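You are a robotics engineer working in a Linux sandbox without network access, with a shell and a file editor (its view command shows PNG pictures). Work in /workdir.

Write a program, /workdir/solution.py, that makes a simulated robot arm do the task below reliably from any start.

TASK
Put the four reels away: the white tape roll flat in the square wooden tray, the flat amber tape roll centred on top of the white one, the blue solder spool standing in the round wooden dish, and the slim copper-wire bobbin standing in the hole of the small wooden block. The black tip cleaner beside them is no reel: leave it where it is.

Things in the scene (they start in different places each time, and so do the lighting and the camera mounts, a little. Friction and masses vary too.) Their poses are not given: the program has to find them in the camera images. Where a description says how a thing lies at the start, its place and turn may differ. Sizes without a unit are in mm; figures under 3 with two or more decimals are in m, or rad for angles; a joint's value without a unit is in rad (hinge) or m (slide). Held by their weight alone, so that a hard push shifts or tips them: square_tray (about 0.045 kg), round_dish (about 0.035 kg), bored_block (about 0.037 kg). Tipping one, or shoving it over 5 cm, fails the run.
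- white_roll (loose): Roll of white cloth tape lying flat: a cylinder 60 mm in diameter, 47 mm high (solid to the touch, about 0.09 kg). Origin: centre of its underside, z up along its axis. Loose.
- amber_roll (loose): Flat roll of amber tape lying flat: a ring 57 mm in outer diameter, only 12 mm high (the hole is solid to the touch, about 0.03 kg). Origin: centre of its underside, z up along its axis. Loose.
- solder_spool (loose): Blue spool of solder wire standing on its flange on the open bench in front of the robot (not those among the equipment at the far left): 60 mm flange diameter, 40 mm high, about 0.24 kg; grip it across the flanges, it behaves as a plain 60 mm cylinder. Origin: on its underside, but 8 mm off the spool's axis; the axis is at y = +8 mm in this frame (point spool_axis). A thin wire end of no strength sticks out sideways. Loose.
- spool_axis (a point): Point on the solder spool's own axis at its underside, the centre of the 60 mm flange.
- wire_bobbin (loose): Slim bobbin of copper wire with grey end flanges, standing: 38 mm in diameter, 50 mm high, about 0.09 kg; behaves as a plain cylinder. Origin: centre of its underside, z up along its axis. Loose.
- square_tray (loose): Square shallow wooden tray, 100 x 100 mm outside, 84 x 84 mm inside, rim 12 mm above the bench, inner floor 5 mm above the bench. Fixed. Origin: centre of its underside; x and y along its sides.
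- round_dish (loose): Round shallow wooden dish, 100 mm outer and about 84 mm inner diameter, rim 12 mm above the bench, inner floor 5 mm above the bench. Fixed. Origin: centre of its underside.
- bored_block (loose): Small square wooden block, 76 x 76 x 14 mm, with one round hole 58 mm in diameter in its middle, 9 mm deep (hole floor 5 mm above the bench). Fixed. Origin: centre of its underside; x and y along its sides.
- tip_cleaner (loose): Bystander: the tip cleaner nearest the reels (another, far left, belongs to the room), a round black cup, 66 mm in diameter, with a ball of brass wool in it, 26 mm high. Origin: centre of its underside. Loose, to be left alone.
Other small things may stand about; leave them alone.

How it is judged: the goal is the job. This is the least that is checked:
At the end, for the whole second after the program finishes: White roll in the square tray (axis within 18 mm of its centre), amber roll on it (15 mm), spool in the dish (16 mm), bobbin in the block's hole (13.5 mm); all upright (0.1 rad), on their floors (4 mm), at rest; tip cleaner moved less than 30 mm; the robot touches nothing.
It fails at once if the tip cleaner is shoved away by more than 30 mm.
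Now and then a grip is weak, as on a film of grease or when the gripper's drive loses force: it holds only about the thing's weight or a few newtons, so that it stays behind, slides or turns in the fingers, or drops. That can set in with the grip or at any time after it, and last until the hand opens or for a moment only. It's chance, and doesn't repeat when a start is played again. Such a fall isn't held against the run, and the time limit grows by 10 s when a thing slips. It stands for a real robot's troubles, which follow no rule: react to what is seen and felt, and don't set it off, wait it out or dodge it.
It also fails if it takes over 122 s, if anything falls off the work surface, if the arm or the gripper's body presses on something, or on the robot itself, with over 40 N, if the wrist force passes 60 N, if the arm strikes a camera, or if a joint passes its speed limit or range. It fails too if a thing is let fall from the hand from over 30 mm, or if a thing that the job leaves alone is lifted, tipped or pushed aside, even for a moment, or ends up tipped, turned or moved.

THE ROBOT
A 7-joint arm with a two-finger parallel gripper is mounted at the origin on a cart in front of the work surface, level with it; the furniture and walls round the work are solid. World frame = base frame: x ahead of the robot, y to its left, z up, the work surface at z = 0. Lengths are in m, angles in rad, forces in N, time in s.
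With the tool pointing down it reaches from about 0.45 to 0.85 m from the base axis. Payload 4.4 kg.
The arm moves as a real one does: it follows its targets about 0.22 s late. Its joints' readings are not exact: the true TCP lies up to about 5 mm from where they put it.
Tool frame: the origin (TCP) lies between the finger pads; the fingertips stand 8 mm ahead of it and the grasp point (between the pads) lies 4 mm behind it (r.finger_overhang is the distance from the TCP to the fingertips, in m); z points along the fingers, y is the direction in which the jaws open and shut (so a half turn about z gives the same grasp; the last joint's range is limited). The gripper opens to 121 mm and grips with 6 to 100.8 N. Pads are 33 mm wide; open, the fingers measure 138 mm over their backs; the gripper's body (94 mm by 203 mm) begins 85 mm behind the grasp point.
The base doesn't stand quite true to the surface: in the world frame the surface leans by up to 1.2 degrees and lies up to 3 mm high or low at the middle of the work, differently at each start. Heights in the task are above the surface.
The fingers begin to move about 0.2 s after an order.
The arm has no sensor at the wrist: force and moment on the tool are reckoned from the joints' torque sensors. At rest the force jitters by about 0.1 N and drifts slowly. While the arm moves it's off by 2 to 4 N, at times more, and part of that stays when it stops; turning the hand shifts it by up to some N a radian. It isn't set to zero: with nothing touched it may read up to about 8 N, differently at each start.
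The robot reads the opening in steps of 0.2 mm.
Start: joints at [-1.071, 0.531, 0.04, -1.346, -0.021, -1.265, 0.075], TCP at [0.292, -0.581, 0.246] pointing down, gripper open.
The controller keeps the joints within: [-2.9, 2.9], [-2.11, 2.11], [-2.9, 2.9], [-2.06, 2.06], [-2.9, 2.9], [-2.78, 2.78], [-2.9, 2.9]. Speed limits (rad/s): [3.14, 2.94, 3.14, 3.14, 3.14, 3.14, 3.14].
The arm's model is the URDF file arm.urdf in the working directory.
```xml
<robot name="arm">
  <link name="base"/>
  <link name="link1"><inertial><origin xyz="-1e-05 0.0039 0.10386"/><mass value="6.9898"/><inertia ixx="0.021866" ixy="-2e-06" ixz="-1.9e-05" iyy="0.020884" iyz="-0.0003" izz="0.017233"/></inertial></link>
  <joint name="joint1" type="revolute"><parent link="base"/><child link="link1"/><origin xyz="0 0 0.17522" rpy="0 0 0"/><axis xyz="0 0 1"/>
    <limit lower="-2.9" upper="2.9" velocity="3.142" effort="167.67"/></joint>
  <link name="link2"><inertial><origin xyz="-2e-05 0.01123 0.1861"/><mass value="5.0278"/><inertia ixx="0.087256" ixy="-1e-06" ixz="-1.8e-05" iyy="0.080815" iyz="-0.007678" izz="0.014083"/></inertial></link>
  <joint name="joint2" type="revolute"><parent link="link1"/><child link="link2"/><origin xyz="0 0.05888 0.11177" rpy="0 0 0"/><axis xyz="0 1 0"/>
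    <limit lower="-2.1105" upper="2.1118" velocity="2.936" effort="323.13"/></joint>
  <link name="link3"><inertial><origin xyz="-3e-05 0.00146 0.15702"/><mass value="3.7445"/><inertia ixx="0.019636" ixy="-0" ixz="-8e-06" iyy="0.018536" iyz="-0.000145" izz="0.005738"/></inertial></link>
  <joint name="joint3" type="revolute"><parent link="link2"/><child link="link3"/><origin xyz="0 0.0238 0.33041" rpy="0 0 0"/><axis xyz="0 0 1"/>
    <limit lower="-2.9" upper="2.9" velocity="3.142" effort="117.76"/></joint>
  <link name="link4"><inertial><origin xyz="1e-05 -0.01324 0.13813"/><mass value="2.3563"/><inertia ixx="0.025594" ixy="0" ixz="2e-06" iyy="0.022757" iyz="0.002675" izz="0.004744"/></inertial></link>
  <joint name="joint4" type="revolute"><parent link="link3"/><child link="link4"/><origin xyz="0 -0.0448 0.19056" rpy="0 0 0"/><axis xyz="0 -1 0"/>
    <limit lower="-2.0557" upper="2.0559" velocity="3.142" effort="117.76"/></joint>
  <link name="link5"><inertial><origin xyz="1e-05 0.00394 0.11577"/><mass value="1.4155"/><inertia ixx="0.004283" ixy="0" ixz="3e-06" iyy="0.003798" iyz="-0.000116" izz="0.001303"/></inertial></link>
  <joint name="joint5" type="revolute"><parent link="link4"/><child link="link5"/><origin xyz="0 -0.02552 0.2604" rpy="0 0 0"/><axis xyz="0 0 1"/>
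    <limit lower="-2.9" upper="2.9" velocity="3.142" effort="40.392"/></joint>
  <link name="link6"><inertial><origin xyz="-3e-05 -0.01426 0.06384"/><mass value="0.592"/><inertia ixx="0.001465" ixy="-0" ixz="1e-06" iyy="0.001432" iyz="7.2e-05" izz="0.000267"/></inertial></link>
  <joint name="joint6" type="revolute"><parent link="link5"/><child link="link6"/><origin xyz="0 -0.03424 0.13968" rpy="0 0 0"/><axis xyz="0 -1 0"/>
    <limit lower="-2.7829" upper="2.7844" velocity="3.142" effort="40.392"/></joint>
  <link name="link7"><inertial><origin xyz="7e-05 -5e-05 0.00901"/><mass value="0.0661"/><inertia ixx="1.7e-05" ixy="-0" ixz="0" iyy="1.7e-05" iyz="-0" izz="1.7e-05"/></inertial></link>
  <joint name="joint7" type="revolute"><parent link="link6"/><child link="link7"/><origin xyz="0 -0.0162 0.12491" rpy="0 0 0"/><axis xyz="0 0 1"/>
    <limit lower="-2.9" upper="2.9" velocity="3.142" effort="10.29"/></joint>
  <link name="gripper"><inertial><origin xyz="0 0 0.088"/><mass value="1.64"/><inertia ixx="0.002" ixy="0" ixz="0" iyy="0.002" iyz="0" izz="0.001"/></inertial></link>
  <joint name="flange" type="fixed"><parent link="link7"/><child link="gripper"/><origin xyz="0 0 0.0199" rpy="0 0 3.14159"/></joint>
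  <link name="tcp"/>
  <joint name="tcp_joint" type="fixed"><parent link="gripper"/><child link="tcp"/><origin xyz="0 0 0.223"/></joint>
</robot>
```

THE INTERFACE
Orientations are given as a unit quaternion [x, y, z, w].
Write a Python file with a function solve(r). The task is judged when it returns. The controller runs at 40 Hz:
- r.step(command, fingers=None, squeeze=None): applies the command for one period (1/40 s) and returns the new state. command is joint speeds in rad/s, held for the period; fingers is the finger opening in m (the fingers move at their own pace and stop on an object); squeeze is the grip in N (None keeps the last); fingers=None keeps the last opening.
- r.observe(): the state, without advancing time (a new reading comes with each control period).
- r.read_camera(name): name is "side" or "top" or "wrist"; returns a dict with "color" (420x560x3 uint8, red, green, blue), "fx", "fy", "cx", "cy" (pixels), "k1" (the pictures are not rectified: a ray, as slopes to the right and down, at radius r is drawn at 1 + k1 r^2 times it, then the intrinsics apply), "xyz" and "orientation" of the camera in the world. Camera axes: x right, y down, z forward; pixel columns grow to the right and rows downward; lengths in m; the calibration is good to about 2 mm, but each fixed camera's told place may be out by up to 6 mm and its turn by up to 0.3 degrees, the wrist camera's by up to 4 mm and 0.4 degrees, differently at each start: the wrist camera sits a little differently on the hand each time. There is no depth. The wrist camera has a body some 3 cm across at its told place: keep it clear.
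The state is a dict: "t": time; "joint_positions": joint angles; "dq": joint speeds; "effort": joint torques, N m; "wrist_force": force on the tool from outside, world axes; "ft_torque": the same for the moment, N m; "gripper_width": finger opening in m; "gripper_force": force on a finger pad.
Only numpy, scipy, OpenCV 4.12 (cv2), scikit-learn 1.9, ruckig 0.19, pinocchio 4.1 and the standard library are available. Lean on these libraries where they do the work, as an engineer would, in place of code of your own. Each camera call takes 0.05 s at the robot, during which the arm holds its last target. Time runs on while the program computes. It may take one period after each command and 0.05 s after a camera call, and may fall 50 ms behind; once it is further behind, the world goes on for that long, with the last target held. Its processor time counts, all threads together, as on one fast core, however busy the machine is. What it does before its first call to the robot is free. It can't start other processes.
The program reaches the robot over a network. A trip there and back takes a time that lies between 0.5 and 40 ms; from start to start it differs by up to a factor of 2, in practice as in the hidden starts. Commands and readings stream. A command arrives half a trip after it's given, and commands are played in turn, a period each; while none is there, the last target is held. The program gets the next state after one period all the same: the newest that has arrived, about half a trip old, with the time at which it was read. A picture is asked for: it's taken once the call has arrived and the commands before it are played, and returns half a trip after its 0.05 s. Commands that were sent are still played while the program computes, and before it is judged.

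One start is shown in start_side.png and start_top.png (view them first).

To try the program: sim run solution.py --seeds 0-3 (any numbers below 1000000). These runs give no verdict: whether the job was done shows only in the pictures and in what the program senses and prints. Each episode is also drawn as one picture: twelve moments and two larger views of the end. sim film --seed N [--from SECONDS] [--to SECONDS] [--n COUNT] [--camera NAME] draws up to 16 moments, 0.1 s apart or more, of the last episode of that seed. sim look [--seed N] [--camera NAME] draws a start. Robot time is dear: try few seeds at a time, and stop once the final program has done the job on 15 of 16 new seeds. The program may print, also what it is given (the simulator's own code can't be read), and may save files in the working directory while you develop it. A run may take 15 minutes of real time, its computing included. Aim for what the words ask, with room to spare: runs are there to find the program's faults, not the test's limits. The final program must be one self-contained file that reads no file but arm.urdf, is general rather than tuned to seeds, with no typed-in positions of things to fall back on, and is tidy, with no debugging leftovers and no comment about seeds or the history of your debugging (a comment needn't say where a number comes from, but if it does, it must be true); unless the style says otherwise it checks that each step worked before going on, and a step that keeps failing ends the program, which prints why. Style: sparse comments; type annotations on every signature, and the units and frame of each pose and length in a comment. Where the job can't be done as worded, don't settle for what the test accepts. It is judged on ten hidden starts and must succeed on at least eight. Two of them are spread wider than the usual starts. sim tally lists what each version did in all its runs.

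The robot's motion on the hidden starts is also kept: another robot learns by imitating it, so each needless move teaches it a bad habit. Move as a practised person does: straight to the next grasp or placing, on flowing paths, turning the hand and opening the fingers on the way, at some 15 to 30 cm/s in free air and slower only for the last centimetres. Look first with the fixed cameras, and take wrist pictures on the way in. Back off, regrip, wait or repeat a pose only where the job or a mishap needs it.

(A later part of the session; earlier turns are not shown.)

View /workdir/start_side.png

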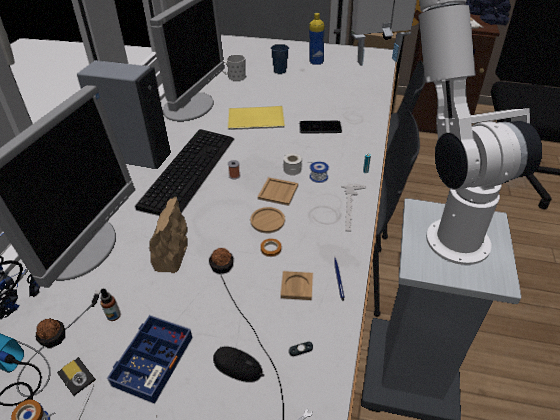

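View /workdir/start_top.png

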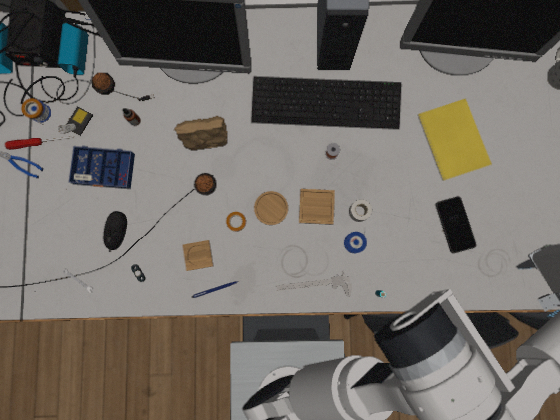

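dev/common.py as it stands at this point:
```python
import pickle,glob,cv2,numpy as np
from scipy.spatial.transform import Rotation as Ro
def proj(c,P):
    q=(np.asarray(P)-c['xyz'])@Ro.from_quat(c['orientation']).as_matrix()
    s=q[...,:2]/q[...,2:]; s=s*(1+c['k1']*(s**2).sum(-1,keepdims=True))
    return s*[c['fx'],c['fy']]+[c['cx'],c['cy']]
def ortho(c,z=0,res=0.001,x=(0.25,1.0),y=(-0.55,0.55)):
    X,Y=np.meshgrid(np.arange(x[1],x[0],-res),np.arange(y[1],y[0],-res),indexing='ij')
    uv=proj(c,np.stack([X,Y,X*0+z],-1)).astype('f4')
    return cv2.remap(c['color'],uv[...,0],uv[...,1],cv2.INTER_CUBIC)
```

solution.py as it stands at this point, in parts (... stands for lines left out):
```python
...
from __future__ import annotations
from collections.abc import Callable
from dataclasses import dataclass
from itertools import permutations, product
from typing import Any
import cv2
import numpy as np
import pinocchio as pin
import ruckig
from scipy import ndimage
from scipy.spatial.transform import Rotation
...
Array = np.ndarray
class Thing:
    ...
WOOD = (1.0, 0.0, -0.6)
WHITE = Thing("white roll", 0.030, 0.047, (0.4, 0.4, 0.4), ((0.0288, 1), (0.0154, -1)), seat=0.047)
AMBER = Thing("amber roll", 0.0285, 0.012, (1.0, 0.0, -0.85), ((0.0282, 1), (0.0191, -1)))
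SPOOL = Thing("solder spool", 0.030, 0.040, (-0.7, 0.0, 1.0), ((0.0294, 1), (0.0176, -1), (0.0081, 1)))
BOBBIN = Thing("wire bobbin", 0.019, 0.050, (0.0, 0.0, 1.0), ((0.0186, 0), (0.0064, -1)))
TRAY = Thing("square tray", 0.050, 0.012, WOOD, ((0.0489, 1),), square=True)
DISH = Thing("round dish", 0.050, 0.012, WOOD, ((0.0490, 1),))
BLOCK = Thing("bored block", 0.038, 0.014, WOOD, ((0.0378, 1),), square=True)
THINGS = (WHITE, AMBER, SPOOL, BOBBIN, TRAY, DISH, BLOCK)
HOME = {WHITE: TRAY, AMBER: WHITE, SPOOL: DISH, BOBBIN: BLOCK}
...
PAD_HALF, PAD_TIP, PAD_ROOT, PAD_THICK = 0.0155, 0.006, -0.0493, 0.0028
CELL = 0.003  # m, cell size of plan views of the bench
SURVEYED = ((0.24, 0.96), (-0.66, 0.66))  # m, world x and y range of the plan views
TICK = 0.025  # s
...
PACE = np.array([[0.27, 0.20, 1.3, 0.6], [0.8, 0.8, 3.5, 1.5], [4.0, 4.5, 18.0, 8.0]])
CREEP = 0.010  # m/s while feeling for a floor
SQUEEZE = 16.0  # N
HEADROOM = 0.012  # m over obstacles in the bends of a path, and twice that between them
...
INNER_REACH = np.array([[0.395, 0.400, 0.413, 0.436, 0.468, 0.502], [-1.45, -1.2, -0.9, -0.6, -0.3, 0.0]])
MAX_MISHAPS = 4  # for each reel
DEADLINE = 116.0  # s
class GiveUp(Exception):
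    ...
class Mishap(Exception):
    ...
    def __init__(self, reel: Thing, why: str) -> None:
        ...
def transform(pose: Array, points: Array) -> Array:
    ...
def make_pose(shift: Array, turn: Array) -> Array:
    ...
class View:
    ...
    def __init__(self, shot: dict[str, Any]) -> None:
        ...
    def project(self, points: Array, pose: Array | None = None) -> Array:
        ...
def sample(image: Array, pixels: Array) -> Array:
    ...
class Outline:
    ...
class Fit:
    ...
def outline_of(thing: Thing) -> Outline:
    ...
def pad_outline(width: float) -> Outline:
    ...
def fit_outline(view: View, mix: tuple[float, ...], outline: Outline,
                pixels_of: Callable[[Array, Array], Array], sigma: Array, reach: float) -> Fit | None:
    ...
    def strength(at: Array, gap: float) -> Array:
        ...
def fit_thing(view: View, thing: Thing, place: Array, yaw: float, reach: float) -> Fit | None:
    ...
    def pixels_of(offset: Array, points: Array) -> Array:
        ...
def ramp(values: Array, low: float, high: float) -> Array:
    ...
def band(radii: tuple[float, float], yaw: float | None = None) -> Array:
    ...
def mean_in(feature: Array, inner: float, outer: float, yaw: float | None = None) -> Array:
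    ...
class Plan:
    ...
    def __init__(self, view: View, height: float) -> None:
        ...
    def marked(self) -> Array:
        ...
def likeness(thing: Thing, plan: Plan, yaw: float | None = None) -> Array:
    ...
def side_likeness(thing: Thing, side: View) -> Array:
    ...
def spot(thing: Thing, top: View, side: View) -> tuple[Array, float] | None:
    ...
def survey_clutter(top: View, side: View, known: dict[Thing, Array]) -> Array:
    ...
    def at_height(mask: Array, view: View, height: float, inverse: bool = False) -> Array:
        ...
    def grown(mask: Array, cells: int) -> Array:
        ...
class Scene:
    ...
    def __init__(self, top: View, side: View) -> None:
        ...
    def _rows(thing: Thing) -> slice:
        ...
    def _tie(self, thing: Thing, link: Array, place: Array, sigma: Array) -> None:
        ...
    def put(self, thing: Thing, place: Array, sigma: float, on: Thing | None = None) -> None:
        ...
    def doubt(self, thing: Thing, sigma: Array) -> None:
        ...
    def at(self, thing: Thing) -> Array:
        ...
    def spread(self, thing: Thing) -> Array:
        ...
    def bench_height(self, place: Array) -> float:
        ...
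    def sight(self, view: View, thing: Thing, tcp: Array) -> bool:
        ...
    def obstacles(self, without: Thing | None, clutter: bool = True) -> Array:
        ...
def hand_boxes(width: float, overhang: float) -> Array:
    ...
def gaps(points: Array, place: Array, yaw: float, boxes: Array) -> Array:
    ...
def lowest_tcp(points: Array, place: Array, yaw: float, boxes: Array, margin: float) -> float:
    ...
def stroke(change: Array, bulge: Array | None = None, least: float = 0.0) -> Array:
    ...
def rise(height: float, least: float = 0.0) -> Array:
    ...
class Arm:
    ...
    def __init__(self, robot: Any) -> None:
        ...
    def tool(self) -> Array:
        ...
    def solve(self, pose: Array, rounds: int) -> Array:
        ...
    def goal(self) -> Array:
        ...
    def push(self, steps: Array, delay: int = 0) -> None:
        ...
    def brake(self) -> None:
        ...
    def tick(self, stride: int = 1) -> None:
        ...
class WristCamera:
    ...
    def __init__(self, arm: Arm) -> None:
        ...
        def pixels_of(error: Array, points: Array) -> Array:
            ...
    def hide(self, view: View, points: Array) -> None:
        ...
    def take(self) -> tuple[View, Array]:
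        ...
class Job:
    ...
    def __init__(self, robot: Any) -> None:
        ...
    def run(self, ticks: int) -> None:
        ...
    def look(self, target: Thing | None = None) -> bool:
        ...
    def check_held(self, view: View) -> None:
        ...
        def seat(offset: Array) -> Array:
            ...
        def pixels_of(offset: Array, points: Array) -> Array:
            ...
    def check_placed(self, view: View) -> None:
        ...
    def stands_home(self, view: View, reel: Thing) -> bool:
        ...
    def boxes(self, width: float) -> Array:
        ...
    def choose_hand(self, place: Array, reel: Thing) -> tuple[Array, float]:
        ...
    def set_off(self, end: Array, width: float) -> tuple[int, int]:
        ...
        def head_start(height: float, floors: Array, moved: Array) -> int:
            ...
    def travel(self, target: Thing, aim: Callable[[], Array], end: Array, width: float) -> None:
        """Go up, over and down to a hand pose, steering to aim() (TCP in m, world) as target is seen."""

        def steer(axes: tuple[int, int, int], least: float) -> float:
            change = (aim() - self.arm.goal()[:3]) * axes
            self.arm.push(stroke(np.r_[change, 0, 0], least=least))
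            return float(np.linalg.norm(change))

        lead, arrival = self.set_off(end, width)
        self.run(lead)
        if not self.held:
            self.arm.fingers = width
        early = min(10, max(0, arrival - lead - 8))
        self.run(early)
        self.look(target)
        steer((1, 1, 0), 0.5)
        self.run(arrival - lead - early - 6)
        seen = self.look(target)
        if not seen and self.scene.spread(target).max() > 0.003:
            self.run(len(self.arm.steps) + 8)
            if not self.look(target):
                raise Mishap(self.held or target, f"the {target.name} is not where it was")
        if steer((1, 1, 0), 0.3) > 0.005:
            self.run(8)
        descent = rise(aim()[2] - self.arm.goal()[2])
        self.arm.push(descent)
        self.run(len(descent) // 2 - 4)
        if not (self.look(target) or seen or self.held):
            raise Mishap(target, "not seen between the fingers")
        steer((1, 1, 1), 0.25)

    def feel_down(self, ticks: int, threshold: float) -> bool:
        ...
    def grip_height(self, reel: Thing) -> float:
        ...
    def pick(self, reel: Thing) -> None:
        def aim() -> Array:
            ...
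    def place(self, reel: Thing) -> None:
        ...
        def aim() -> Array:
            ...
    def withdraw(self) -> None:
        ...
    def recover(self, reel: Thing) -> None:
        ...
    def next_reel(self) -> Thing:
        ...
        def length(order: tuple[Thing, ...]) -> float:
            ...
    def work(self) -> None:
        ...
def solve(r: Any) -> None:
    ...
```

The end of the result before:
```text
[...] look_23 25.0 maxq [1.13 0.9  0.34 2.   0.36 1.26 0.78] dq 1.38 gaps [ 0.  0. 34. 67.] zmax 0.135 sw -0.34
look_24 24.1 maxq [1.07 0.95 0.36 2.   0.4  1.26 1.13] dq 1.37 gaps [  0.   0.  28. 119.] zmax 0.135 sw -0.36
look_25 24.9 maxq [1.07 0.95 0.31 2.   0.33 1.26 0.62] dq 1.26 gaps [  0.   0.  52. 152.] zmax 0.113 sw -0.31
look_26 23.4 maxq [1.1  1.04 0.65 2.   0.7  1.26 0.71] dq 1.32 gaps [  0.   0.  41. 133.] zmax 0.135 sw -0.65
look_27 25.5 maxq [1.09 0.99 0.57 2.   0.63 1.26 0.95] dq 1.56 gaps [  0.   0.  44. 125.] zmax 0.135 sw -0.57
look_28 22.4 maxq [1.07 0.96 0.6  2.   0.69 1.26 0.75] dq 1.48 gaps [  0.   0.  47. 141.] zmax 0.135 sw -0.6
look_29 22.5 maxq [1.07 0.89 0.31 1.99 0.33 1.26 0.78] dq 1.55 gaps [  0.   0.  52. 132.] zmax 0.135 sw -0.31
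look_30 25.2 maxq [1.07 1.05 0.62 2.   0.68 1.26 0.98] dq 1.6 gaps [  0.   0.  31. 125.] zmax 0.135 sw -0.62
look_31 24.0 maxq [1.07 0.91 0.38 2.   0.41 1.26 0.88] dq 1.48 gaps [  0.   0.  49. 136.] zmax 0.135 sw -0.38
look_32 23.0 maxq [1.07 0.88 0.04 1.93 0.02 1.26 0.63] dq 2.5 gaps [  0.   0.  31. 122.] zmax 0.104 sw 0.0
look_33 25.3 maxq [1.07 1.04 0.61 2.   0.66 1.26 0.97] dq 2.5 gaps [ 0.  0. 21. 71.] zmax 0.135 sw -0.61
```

```bash
cd /workdir; python3 - <<'E'
s=open('solution.py').read()
s=s.replace('''        self.run(lead)
        if not self.held:
            self.arm.fingers = width
        early = min(10, max(0, arrival - lead - 8))
        self.run(early)
        self.look(target)
''','''        early = min(12, max(0, arrival - lead - 8))
        self.run(lead + early)
        self.look(target)
        if not self.held:
            self.arm.fingers = width
''')
open('solution.py','w').write(s)
E
cat > dev/go.sh <<'E'
cd /workdir; cat solution.py dev/wrap.py $2 > dev/logged.py; sim run dev/logged.py --seeds $1
E
time sh dev/go.sh 0-1; cat data/run_*.txt
```

```text
seed 0: ran (12.08 s, 1.1 s of it while the program computed)
  peaks (forces smoothed over 0.04 s; joint_speed as a share of its limit): {'wrist_N': 29.75, 'joint_speed': 0.24}
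  printed:
    10.7 s: solder spool: slipped out of the fingers
    Stopped: no recovery.
    key 71536
seed 1: ran (7.46 s, 1.14 s of it while the program computed)
  peaks (forces smoothed over 0.04 s; joint_speed as a share of its limit): {'wrist_N': 6.66, 'joint_speed': 0.24}
  printed:
    6.0 s: solder spool: slipped out of the fingers
    Stopped: no recovery.
    key 93686
seed 0 drawn, picture: /workdir/pics/film_7_0.png
seed 1 drawn, picture: /workdir/pics/film_7_1.png
2 run
1.27 p2 mount [-1.9 -3.1 -0.1]
1.27 p2 white roll [ 576. -201.    0.]
1.27 p2 amber roll [570. 195.   0.]
1.27 p2 solder spool [519.  75.   0.]
1.27 p2 wire bobbin [ 522. -324.    0.]
1.27 p2 square tray [345. 411.   0.]
1.27 p2 round dish [ 684. -219.    0.]
1.27 p2 bored block [435.  -6.   0.]
1.27 p2 choose_hand wire bobbin [  522.   -324.     25.  -1104.9  -612.5] 0.062
1.67 p3   sight wire bobbin True [-2.3  3.6 -8.1  0. ] 0.95 [ 518.9 -323.2   -2.8] [4.5 5.  4.6]
2.71 p4   sight wire bobbin True [-3.4 -3.7  3.  -0. ] 0.96 [ 516.2 -326.2   -0.7] [2.  2.3 2.7]
2.71 p4   sight round dish True [-2.3 -0.1 -0.  -0. ] 1.0 [ 677.8 -220.7   -0.7] [3.3 3.5 2.9]
3.10 p5   sight wire bobbin True [-0.3 -0.5 -0.1  0. ] 0.97 [ 515.8 -326.5   -0.7] [1.1 1.3 1.8]
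3.10 p5   sight round dish True [-1.  -0.6  0.6 -0. ] 1.0 [ 6.772e+02 -2.211e+02 -4.000e-01] [2.2 2.3 2.1]
3.55 p5 feel_down False [ 515.5 -326.    30.1]
3.85 p5 feel_down False [ 516.  -326.9   25.4]
4.00 p5 pick wire bobbin [-0.4  0.  25.8] 0.0376 16.0
4.00 p5 choose_hand wire bobbin [ 429.4   -8.4   37.4 -974.  -687.5] 0.062
4.54 p6 check_held [ 0.1 -0.  -0.1 -8.9] 0.98 [-0.3 -0.  25.7] -0.009
4.54 p6   sight round dish True [ 0.5  0.3 -1.8  0. ] 1.0 [ 677.4 -221.1   -0.9] [1.7 1.8 1.8]
5.53 p7 check_held [ -1.5   0.    1.  -20.3] 1.0 [-1.9  0.  26.7] -0.029
5.53 p7   sight white roll True [-1.2 -0.6  1.5 -0. ] 0.9 [ 5.694e+02 -2.036e+02 -4.000e-01] [2.  2.  1.5]
6.25 p8 check_held [ 0.5  0.  -0.4  6.4] 1.0 [-1.4  0.  26.4] -0.023
6.25 p8   sight bored block True [-2.6  2.   2.7 -4.1] 0.85 [426.5  -6.3   1.8] [1.3 1.3 2. ]
6.25 p8   sight solder spool True [-0.9 -1.9  2.1  0. ] 0.97 [511.6  72.    2.6] [1.8 1.9 1.8]
6.59 p9 check_held [ 0.1 -0.  -0.1  1.4] 1.0 [-1.2  0.  26.2] -0.021
6.59 p9   sight bored block True [-0.2  0.1  0.2  1.2] 1.0 [426.4  -6.3   2.4] [0.9 0.9 1.4]
6.59 p9   sight solder spool True [-0.2 -0.6  1.2  0. ] 0.99 [511.5  71.7   3. ] [1.3 1.4 1.4]
7.59 p9 feel_down True [427.3  -7.4  33.7]
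7.84 p9 place wire bobbin underside-seat [ 0.3 -0.3 -0.1]
7.84 p9 choose_hand solder spool [ 511.5   71.7   28.  -974.  -724. ] 0.08399999999999999
8.53 p10 stands_home wire bobbin True [ 0.3 -0.9 -0.8  0. ] 0.72
8.53 p10   sight solder spool True [-0.  -0.4  0.8  0. ] 0.96 [511.5  71.7   3.2] [1.  1.2 1.3]
8.75 p11   sight solder spool True [-0.1 -0.2  0.3  0. ] 0.98 [511.4  71.6   3.3] [0.9 1.  1.1]
9.14 p12   sight solder spool True [ 0.  -0.3  0.4  0. ] 0.98 [511.4  71.5   3.3] [0.8 0.8 1. ]
9.62 p12 feel_down False [510.7  71.9  33.9]
9.92 p12 feel_down False [511.8  71.6  29.3]
10.09 p12 pick solder spool [-0.2  0.  25.7] 0.05904 16.0
10.09 p12 choose_hand solder spool [ 677.1 -221.4   34.9 -843.1 -724. ] 0.08399999999999999
10.56 p13 check_held [ -3.1   0.1   5.5 -38.3] 0.99 [-3.2  0.1 31.2] -0.0381.32 p2 mount [ 2.6 -2.4 -0.5]
1.32 p2 white roll [ 657. -201.    0.]
1.32 p2 amber roll [498.  99.   0.]
1.32 p2 solder spool [ 441. -156.    0.]
1.32 p2 wire bobbin [ 513. -189.    0.]
1.32 p2 square tray [378. 384.   0.]
1.32 p2 round dish [519.  -9.   0.]
1.32 p2 bored block [645. -12.   0.]
1.32 p2 choose_hand solder spool [ 441.  -156.    25.  -974.  -302.1] 0.08399999999999999
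3.16 p4   sight wire bobbin True [ 0.  -8.3 -1.   0. ] 0.94 [ 513.  -196.8   -0.9] [2.2 2.4 2.7]
3.88 p5   sight solder spool True [ 0.7 -2.1  1.5 -0. ] 0.97 [ 441.6 -164.1    0. ] [1.4 1.4 1.9]
3.88 p5   sight wire bobbin True [-0.8 -1.2  2.7  0. ] 0.92 [ 512.6 -197.9    0.9] [1.3 1.4 1.6]
3.88 p5   sight round dish True [ 0.9  1.6 -4.9  0. ] 1.0 [519.6 -16.4  -0.9] [2.1 2.4 2. ]
3.88 p5   sight white roll True [ 0.8 -1.2 -6.8  0. ] 0.92 [ 657.  -209.5   -2. ] [2.6 2.5 2.2]
4.46 p6   sight solder spool True [ 0.2 -0.2  0.9  0. ] 0.99 [ 4.417e+02 -1.642e+02  3.000e-01] [1.  1.  1.3]
4.46 p6   sight wire bobbin True [ 0.1 -0.  -0.4  0. ] 0.94 [ 5.127e+02 -1.978e+02 -3.000e-01] [1.  1.1 1.2]
4.46 p6   sight round dish True [ 0.4  1.4 -3.   0. ] 1.0 [519.7 -16.1  -1.8] [1.6 1.8 1.7]
4.46 p6   sight white roll True [ 0.8 -0.3 -4.1  0. ] 0.91 [ 657.2 -209.6   -3.1] [2.  1.9 1.8]
4.93 p6 feel_down False [ 441.4 -164.2   31.2]
5.23 p6 feel_down False [ 442.6 -164.5   26.4]
5.41 p6 pick solder spool [-0.8  0.  26.1] 0.0592 16.0
5.41 p6 choose_hand solder spool [ 520.2  -16.7   33.7 -712.2 -302.1] 0.08399999999999999
5.90 p7 check_held [ -1.   -0.2  -1.1 -37.8] 0.98 [-1.9 -0.2 25. ] -0.038
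5.90 p7   sight wire bobbin True [ 0.3 -0.1  0.   0. ] 0.97 [ 512.9 -197.8   -0.7] [0.8 0.8 1. ]

real	0m53.483s
user	0m0.045s
sys	0m0.018s
```

```bash
cd /workdir; cat > dev/lg.py <<'E'
import sys;sys.path.insert(0,'dev')
from common import *
import pinocchio as pin
np.set_printoptions(precision=1,suppress=True,linewidth=200)
m=pin.buildModelFromUrdf('arm.urdf');D=m.createData();F=m.getFrameId('tcp')
def fk(q):
    pin.framesForwardKinematics(m,D,q);return D.oMf[F].translation.copy()
log,pics=pickle.load(open(f'data/run_{sys.argv[1]}.pkl','rb'))
for a,b in zip(sys.argv[2::2],sys.argv[3::2]):
  for l in log:
    if float(a)<=l['t']<=float(b):print(round(l['t'],3),l['pc'][:3]*1e3,fk(l['joint_positions'])*1e3,l['wrist_force'],round(l['gripper_width']*1e3,1),round(l['gripper_force'],1),l['f'])
  print()
E
python3 dev/lg.py 71536 7.1 8.0 9.9 10.8;python3 dev/lg.py 93686 5.3 6.1; sim film --seed 1 --from 5.2 --to 6.7 --camera wrist
```

View /workdir/pics/film_7_0.png

```text
7.117 [427.2  -7.4  36. ] [426.7  -7.5  39.3] [ 1.2  4.7 -5.8] 37.6 16.0 0.023
7.142 [427.2  -7.4  35.7] [426.8  -7.5  38.8] [ 1.   4.7 -5.5] 37.6 16.0 0.023
7.167 [427.2  -7.4  35.5] [426.9  -7.4  38.4] [ 1.5  4.3 -5.2] 37.6 16.0 0.023
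7.192 [427.2  -7.4  35.2] [427.   -7.4  38.1] [ 1.7  4.6 -6. ] 37.6 16.0 0.023
7.217 [427.2  -7.4  35. ] [427.1  -7.4  37.8] [ 1.6  4.8 -6. ] 37.6 16.0 0.023
7.242 [427.2  -7.4  34.7] [427.2  -7.4  37.5] [ 2.4  4.5 -6.7] 37.6 16.0 0.023
7.267 [427.2  -7.4  34.5] [427.3  -7.3  37.2] [ 1.8  4.6 -6.1] 37.6 16.0 0.023
7.292 [427.2  -7.4  34.2] [427.4  -7.3  37. ] [ 1.5  3.6 -6.4] 37.6 16.0 0.023
7.317 [427.2  -7.4  34. ] [427.4  -7.3  36.7] [ 1.7  3.1 -6.2] 37.6 16.0 0.023
7.342 [427.2  -7.4  33.7] [427.4  -7.3  36.4] [ 1.4  3.  -6.4] 37.6 16.0 0.023
7.367 [427.2  -7.4  33.5] [427.4  -7.3  36.2] [ 1.3  3.6 -6. ] 37.6 16.0 0.023
7.392 [427.2  -7.4  33.2] [427.4  -7.3  35.9] [ 1.7  3.5 -6. ] 37.6 16.0 0.023
7.417 [427.2  -7.4  33. ] [427.4  -7.3  35.6] [ 1.2  3.  -6.2] 37.6 16.0 0.023
7.442 [427.2  -7.4  32.7] [427.4  -7.3  35.3] [ 1.7  2.9 -6.5] 37.6 16.0 0.023
7.467 [427.2  -7.4  32.5] [427.4  -7.3  35. ] [ 2.3  3.  -6.6] 37.6 16.0 0.023
7.492 [427.2  -7.4  32.2] [427.4  -7.3  34.7] [ 2.1  3.8 -5.9] 37.6 16.0 0.023
7.517 [427.2  -7.4  32. ] [427.4  -7.4  34.4] [ 2.4  4.1 -5.9] 37.6 16.0 0.023
7.542 [427.2  -7.4  31.7] [427.3  -7.4  34.2] [ 2.3  4.5 -5.9] 37.6 16.0 0.023
7.567 [427.2  -7.4  31.5] [427.3  -7.4  33.9] [ 2.1  4.4 -5.5] 37.6 16.0 0.023
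7.592 [427.2  -7.4  31.2] [427.3  -7.4  33.7] [ 0.1  7.  16.3] 37.6 16.0 0.023
7.617 [427.2  -7.4  33.7] [427.3  -7.4  33.7] [-0.5  9.5 24.7] 37.6 16.0 0.062
7.642 [427.2  -7.4  33.7] [427.3  -7.4  33.7] [-0.8  9.7 25.1] 37.6 16.0 0.062
7.667 [427.2  -7.4  33.7] [427.3  -7.4  33.7] [-1.6  9.6 25.8] 37.6 16.0 0.062
7.692 [427.2  -7.4  33.7] [427.3  -7.4  33.7] [-1.1 10.1 25. ] 37.6 16.0 0.062
7.717 [427.2  -7.4  33.7] [427.3  -7.4  33.7] [-0.5 10.3 22.8] 37.6 16.0 0.062
7.742 [427.2  -7.4  33.7] [427.3  -7.4  33.7] [-0.5 10.2 22.3] 37.6 16.0 0.062
7.767 [427.2  -7.4  33.7] [427.3  -7.4  33.7] [-0.2  9.3 18.9] 37.6 16.0 0.062
7.792 [427.2  -7.4  33.7] [427.4  -7.5  33.7] [ 0.7  8.1 13.3] 37.6 16.0 0.062
7.817 [427.2  -7.4  33.7] [427.4  -7.5  33.7] [ 3.3  4.7 -5.3] 38.2 0.0 0.062
7.842 [427.2  -7.4  33.7] [427.4  -7.7  33.7] [ 2.5  4.3 -4.9] 40.3 0.0 0.062
7.867 [427.2  -7.4  33.7] [427.5  -7.8  33.7] [ 2.6  4.6 -5.3] 43.2 0.0 0.062
7.892 [427.2  -7.4  33.8] [427.5  -7.9  33.7] [ 2.5  4.4 -4.8] 46.7 0.0 0.062
7.917 [427.2  -7.4  34. ] [427.4  -8.   33.7] [ 2.4  5.  -5.5] 50.4 0.0 0.062
7.942 [427.2  -7.4  34.4] [427.4  -8.   33.7] [ 2.5  4.3 -5.4] 54.2 0.0 0.062
7.967 [427.2  -7.4  35.1] [427.3  -8.1  33.7] [ 1.8  4.1 -5.3] 57.4 0.0 0.062
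7.992 [427.2  -7.4  36.1] [427.3  -8.1  33.7] [ 2.2  4.1 -5.2] 59.4 0.0 0.062

9.917 [511.4  71.5  28.3] [511.8  71.6  29.3] [ 1.3  3.1 -3.6] 75.0 0.0 0.045
9.942 [511.4  71.5  28.3] [511.8  71.6  29.3] [ 1.3  3.1 -3.9] 71.4 0.0 0.045
9.967 [511.4  71.5  28.3] [511.8  71.6  29.2] [ 0.9  2.6 -4. ] 67.4 0.0 0.045
9.992 [511.4  71.5  28.3] [511.8  71.6  29.2] [ 0.9  2.6 -3.9] 63.5 0.0 0.045
10.017 [511.4  71.5  28.3] [511.8  71.6  29.1] [ 0.5  2.7 -4.2] 59.4 0.0 0.045
10.042 [511.4  71.5  28.3] [511.8  71.6  29.1] [0.2 3.7 0.3] 59.0 16.0 0.045
10.067 [511.4  71.5  28.3] [511.8  71.6  29.1] [0.2 4.3 1.4] 59.0 16.0 0.045
10.092 [511.4  71.5  28.3] [511.8  71.6  29.1] [-0.2  4.6  1.5] 59.0 16.0 0.045
10.117 [511.4  71.5  28.4] [511.8  71.6  29.1] [-0.1  4.6  1.9] 59.0 16.0 0.045
10.142 [511.4  71.5  28.4] [511.8  71.6  29.1] [-0.4  4.9  2.7] 59.0 16.0 0.045
10.167 [511.4  71.5  28.6] [511.8  71.6  29.1] [-0.5  5.   3.1] 59.0 16.0 0.045
10.192 [511.4  71.5  29.1] [511.8  71.6  29.1] [-0.3  5.1  3. ] 59.0 16.0 0.045
10.217 [511.5  71.5  29.7] [511.8  71.5  29. ] [ 0.9  3.4 -3.1] 59.0 12.8 0.045
10.242 [511.6  71.3  30.8] [511.8  71.5  29. ] [ 1.1  3.6 -2.9] 59.2 9.2 0.045
10.267 [511.8  71.   32.2] [511.8  71.5  28.9] [ 1.6  3.4 -3.6] 59.2 8.2 0.045
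10.292 [512.1  70.4  34. ] [511.8  71.5  28.9] [ 1.7  3.2 -3.7] 59.2 7.9 0.045
10.317 [512.5  69.6  36.4] [511.8  71.5  28.9] [ 1.5  3.1 -3.8] 59.2 7.8 0.045
10.342 [513.2  68.5  39. ] [511.8  71.4  29. ] [ 1.5  3.7 -5.2] 59.2 7.8 0.045
10.367 [514.  67.  42.] [511.7  71.2  29.1] [ 1.1  3.9 -5.5] 59.2 7.8 0.045
10.392 [515.1  65.1  45.2] [511.6  70.9  29.5] [ 1.5  5.  -7.5] 59.2 7.8 0.045
10.417 [516.4  62.8  48.6] [511.3  70.4  30.1] [ 1.6  4.5 -7.3] 59.2 7.8 0.045
10.442 [518.   60.   52.1] [511.1  70.   31.1] [ 1.1  5.5 -8.3] 59.2 7.8 0.045
10.467 [519.8  56.8  55.6] [511.1  69.4  32.5] [ 1.9  5.7 -8.6] 59.2 7.8 0.045
10.492 [524.1  49.1  62.5] [511.4  68.8  34.2] [ 0.6  5.3 -8.9] 59.0 7.8 0.045
10.583 [529.3  39.9  68.7] [514.6  64.2  43.7] [ 0.1  6.  -8.2] 58.9 7.7 0.045
10.608 [532.2  34.8  71.4] [516.1  62.   46.9] [ 0.9  4.6 -7.2] 58.7 7.7 0.045
10.633 [535.3  29.4  73.7] [517.8  59.8  50. ] [ 0.6  3.  -6.2] 56.3 0.5 0.045
10.658 [538.4  23.8  75.5] [519.6  57.5  53. ] [ 1.3  4.6 -7.1] 51.7 0.0 0.045

5.308 [ 441.7 -164.2   25.1] [ 442.7 -164.5   26.3] [ 0.7 -1.9  0.6] 64.8 0.0 0.045
5.333 [ 441.7 -164.2   25.1] [ 442.6 -164.5   26.2] [ 0.5 -1.8  0.5] 60.8 0.0 0.045
5.358 [ 441.7 -164.2   25.1] [ 442.6 -164.5   26.2] [ 0.8 -2.3  5.3] 59.2 16.0 0.045
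5.383 [ 441.7 -164.2   25.1] [ 442.6 -164.5   26.2] [ 0.8 -1.5  7.4] 59.2 16.0 0.045
5.408 [ 441.7 -164.2   25.1] [ 442.6 -164.5   26.2] [ 0.7 -1.9  7.3] 59.2 16.0 0.045
5.433 [ 441.7 -164.2   25.1] [ 442.6 -164.5   26.2] [ 0.8 -1.9  7.3] 59.2 16.0 0.045
5.458 [ 441.7 -164.2   25.1] [ 442.6 -164.5   26.2] [ 0.7 -1.8  7.2] 59.2 16.0 0.045
5.483 [ 441.7 -164.2   25.3] [ 442.6 -164.5   26.2] [ 0.7 -1.7  7.1] 59.2 16.0 0.045
5.508 [ 441.7 -164.2   25.7] [ 442.6 -164.5   26.2] [ 0.7 -1.9  7.3] 59.2 16.0 0.045
5.533 [ 441.7 -164.1   26.4] [ 442.6 -164.5   26.2] [ 0.8 -1.8  7.4] 59.2 16.0 0.045
5.558 [ 441.7 -164.1   27.4] [ 442.6 -164.5   26.2] [ 0.8 -1.9  7.3] 59.2 16.0 0.045
5.583 [ 441.8 -163.9   28.7] [ 442.6 -164.5   26.2] [ 0.6 -1.8  7.4] 59.2 16.0 0.045
5.608 [ 442.  -163.6   30.4] [ 442.6 -164.5   26.2] [ 0.6 -1.9  7.3] 59.2 16.0 0.045
5.633 [ 442.2 -163.1   32.5] [ 442.6 -164.5   26.2] [ 0.8 -1.8  7.2] 59.2 16.0 0.045
5.658 [ 442.7 -162.3   34.8] [ 442.6 -164.5   26.2] [ 0.5 -2.3  3.5] 59.2 16.0 0.045
5.683 [ 443.3 -161.1   37.3] [ 442.6 -164.5   26.3] [ 0.7 -2.4 -2.6] 59.2 16.0 0.045
5.708 [ 444.  -159.7   39.9] [ 442.4 -164.5   26.5] [ 1.4 -3.3 -3.2] 59.2 16.0 0.045
5.733 [ 445.1 -157.8   42.6] [ 442.  -164.4   27. ] [ 0.7 -2.9 -3. ] 59.2 16.0 0.045
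5.758 [ 446.3 -155.5   45.3] [ 441.5 -164.3   27.7] [ 1.2 -4.2 -4.2] 59.2 16.0 0.045
5.783 [ 447.8 -152.7   47.9] [ 441.1 -164.1   28.8] [ 0.4 -4.9 -5.4] 59.2 16.0 0.045
5.808 [ 449.4 -149.5   50.4] [ 441.  -163.6   30.1] [-0.1 -4.7 -6.3] 59.2 16.0 0.045
5.833 [ 453.5 -141.9   54.8] [ 441.2 -163.    31.8] [ 0.2 -3.7 -5.7] 59.2 16.0 0.045
5.925 [ 458.4 -132.7   57.9] [ 444.5 -158.6   40.2] [-0.5 -3.3 -3.9] 58.7 16.1 0.045
5.95 [ 461.1 -127.5   58.9] [ 446.  -156.4   42.8] [-1.2 -4.5 -3.6] 58.6 16.0 0.045
5.975 [ 464.  -122.2   59.5] [ 447.7 -154.1   45.3] [-1.4 -4.4 -2.8] 58.2 15.9 0.045
6.0 [ 467.  -116.6   59.9] [ 449.3 -151.8   47.7] [-1.  -6.6 -2. ] 54.4 0.3 0.045
6.025 [ 470.  -110.9   60.1] [ 451.  -149.2   49.8] [ 0.9 -5.3 -1.7] 50.6 0.0 0.045

picture: /workdir/pics/part_0_1.png
```

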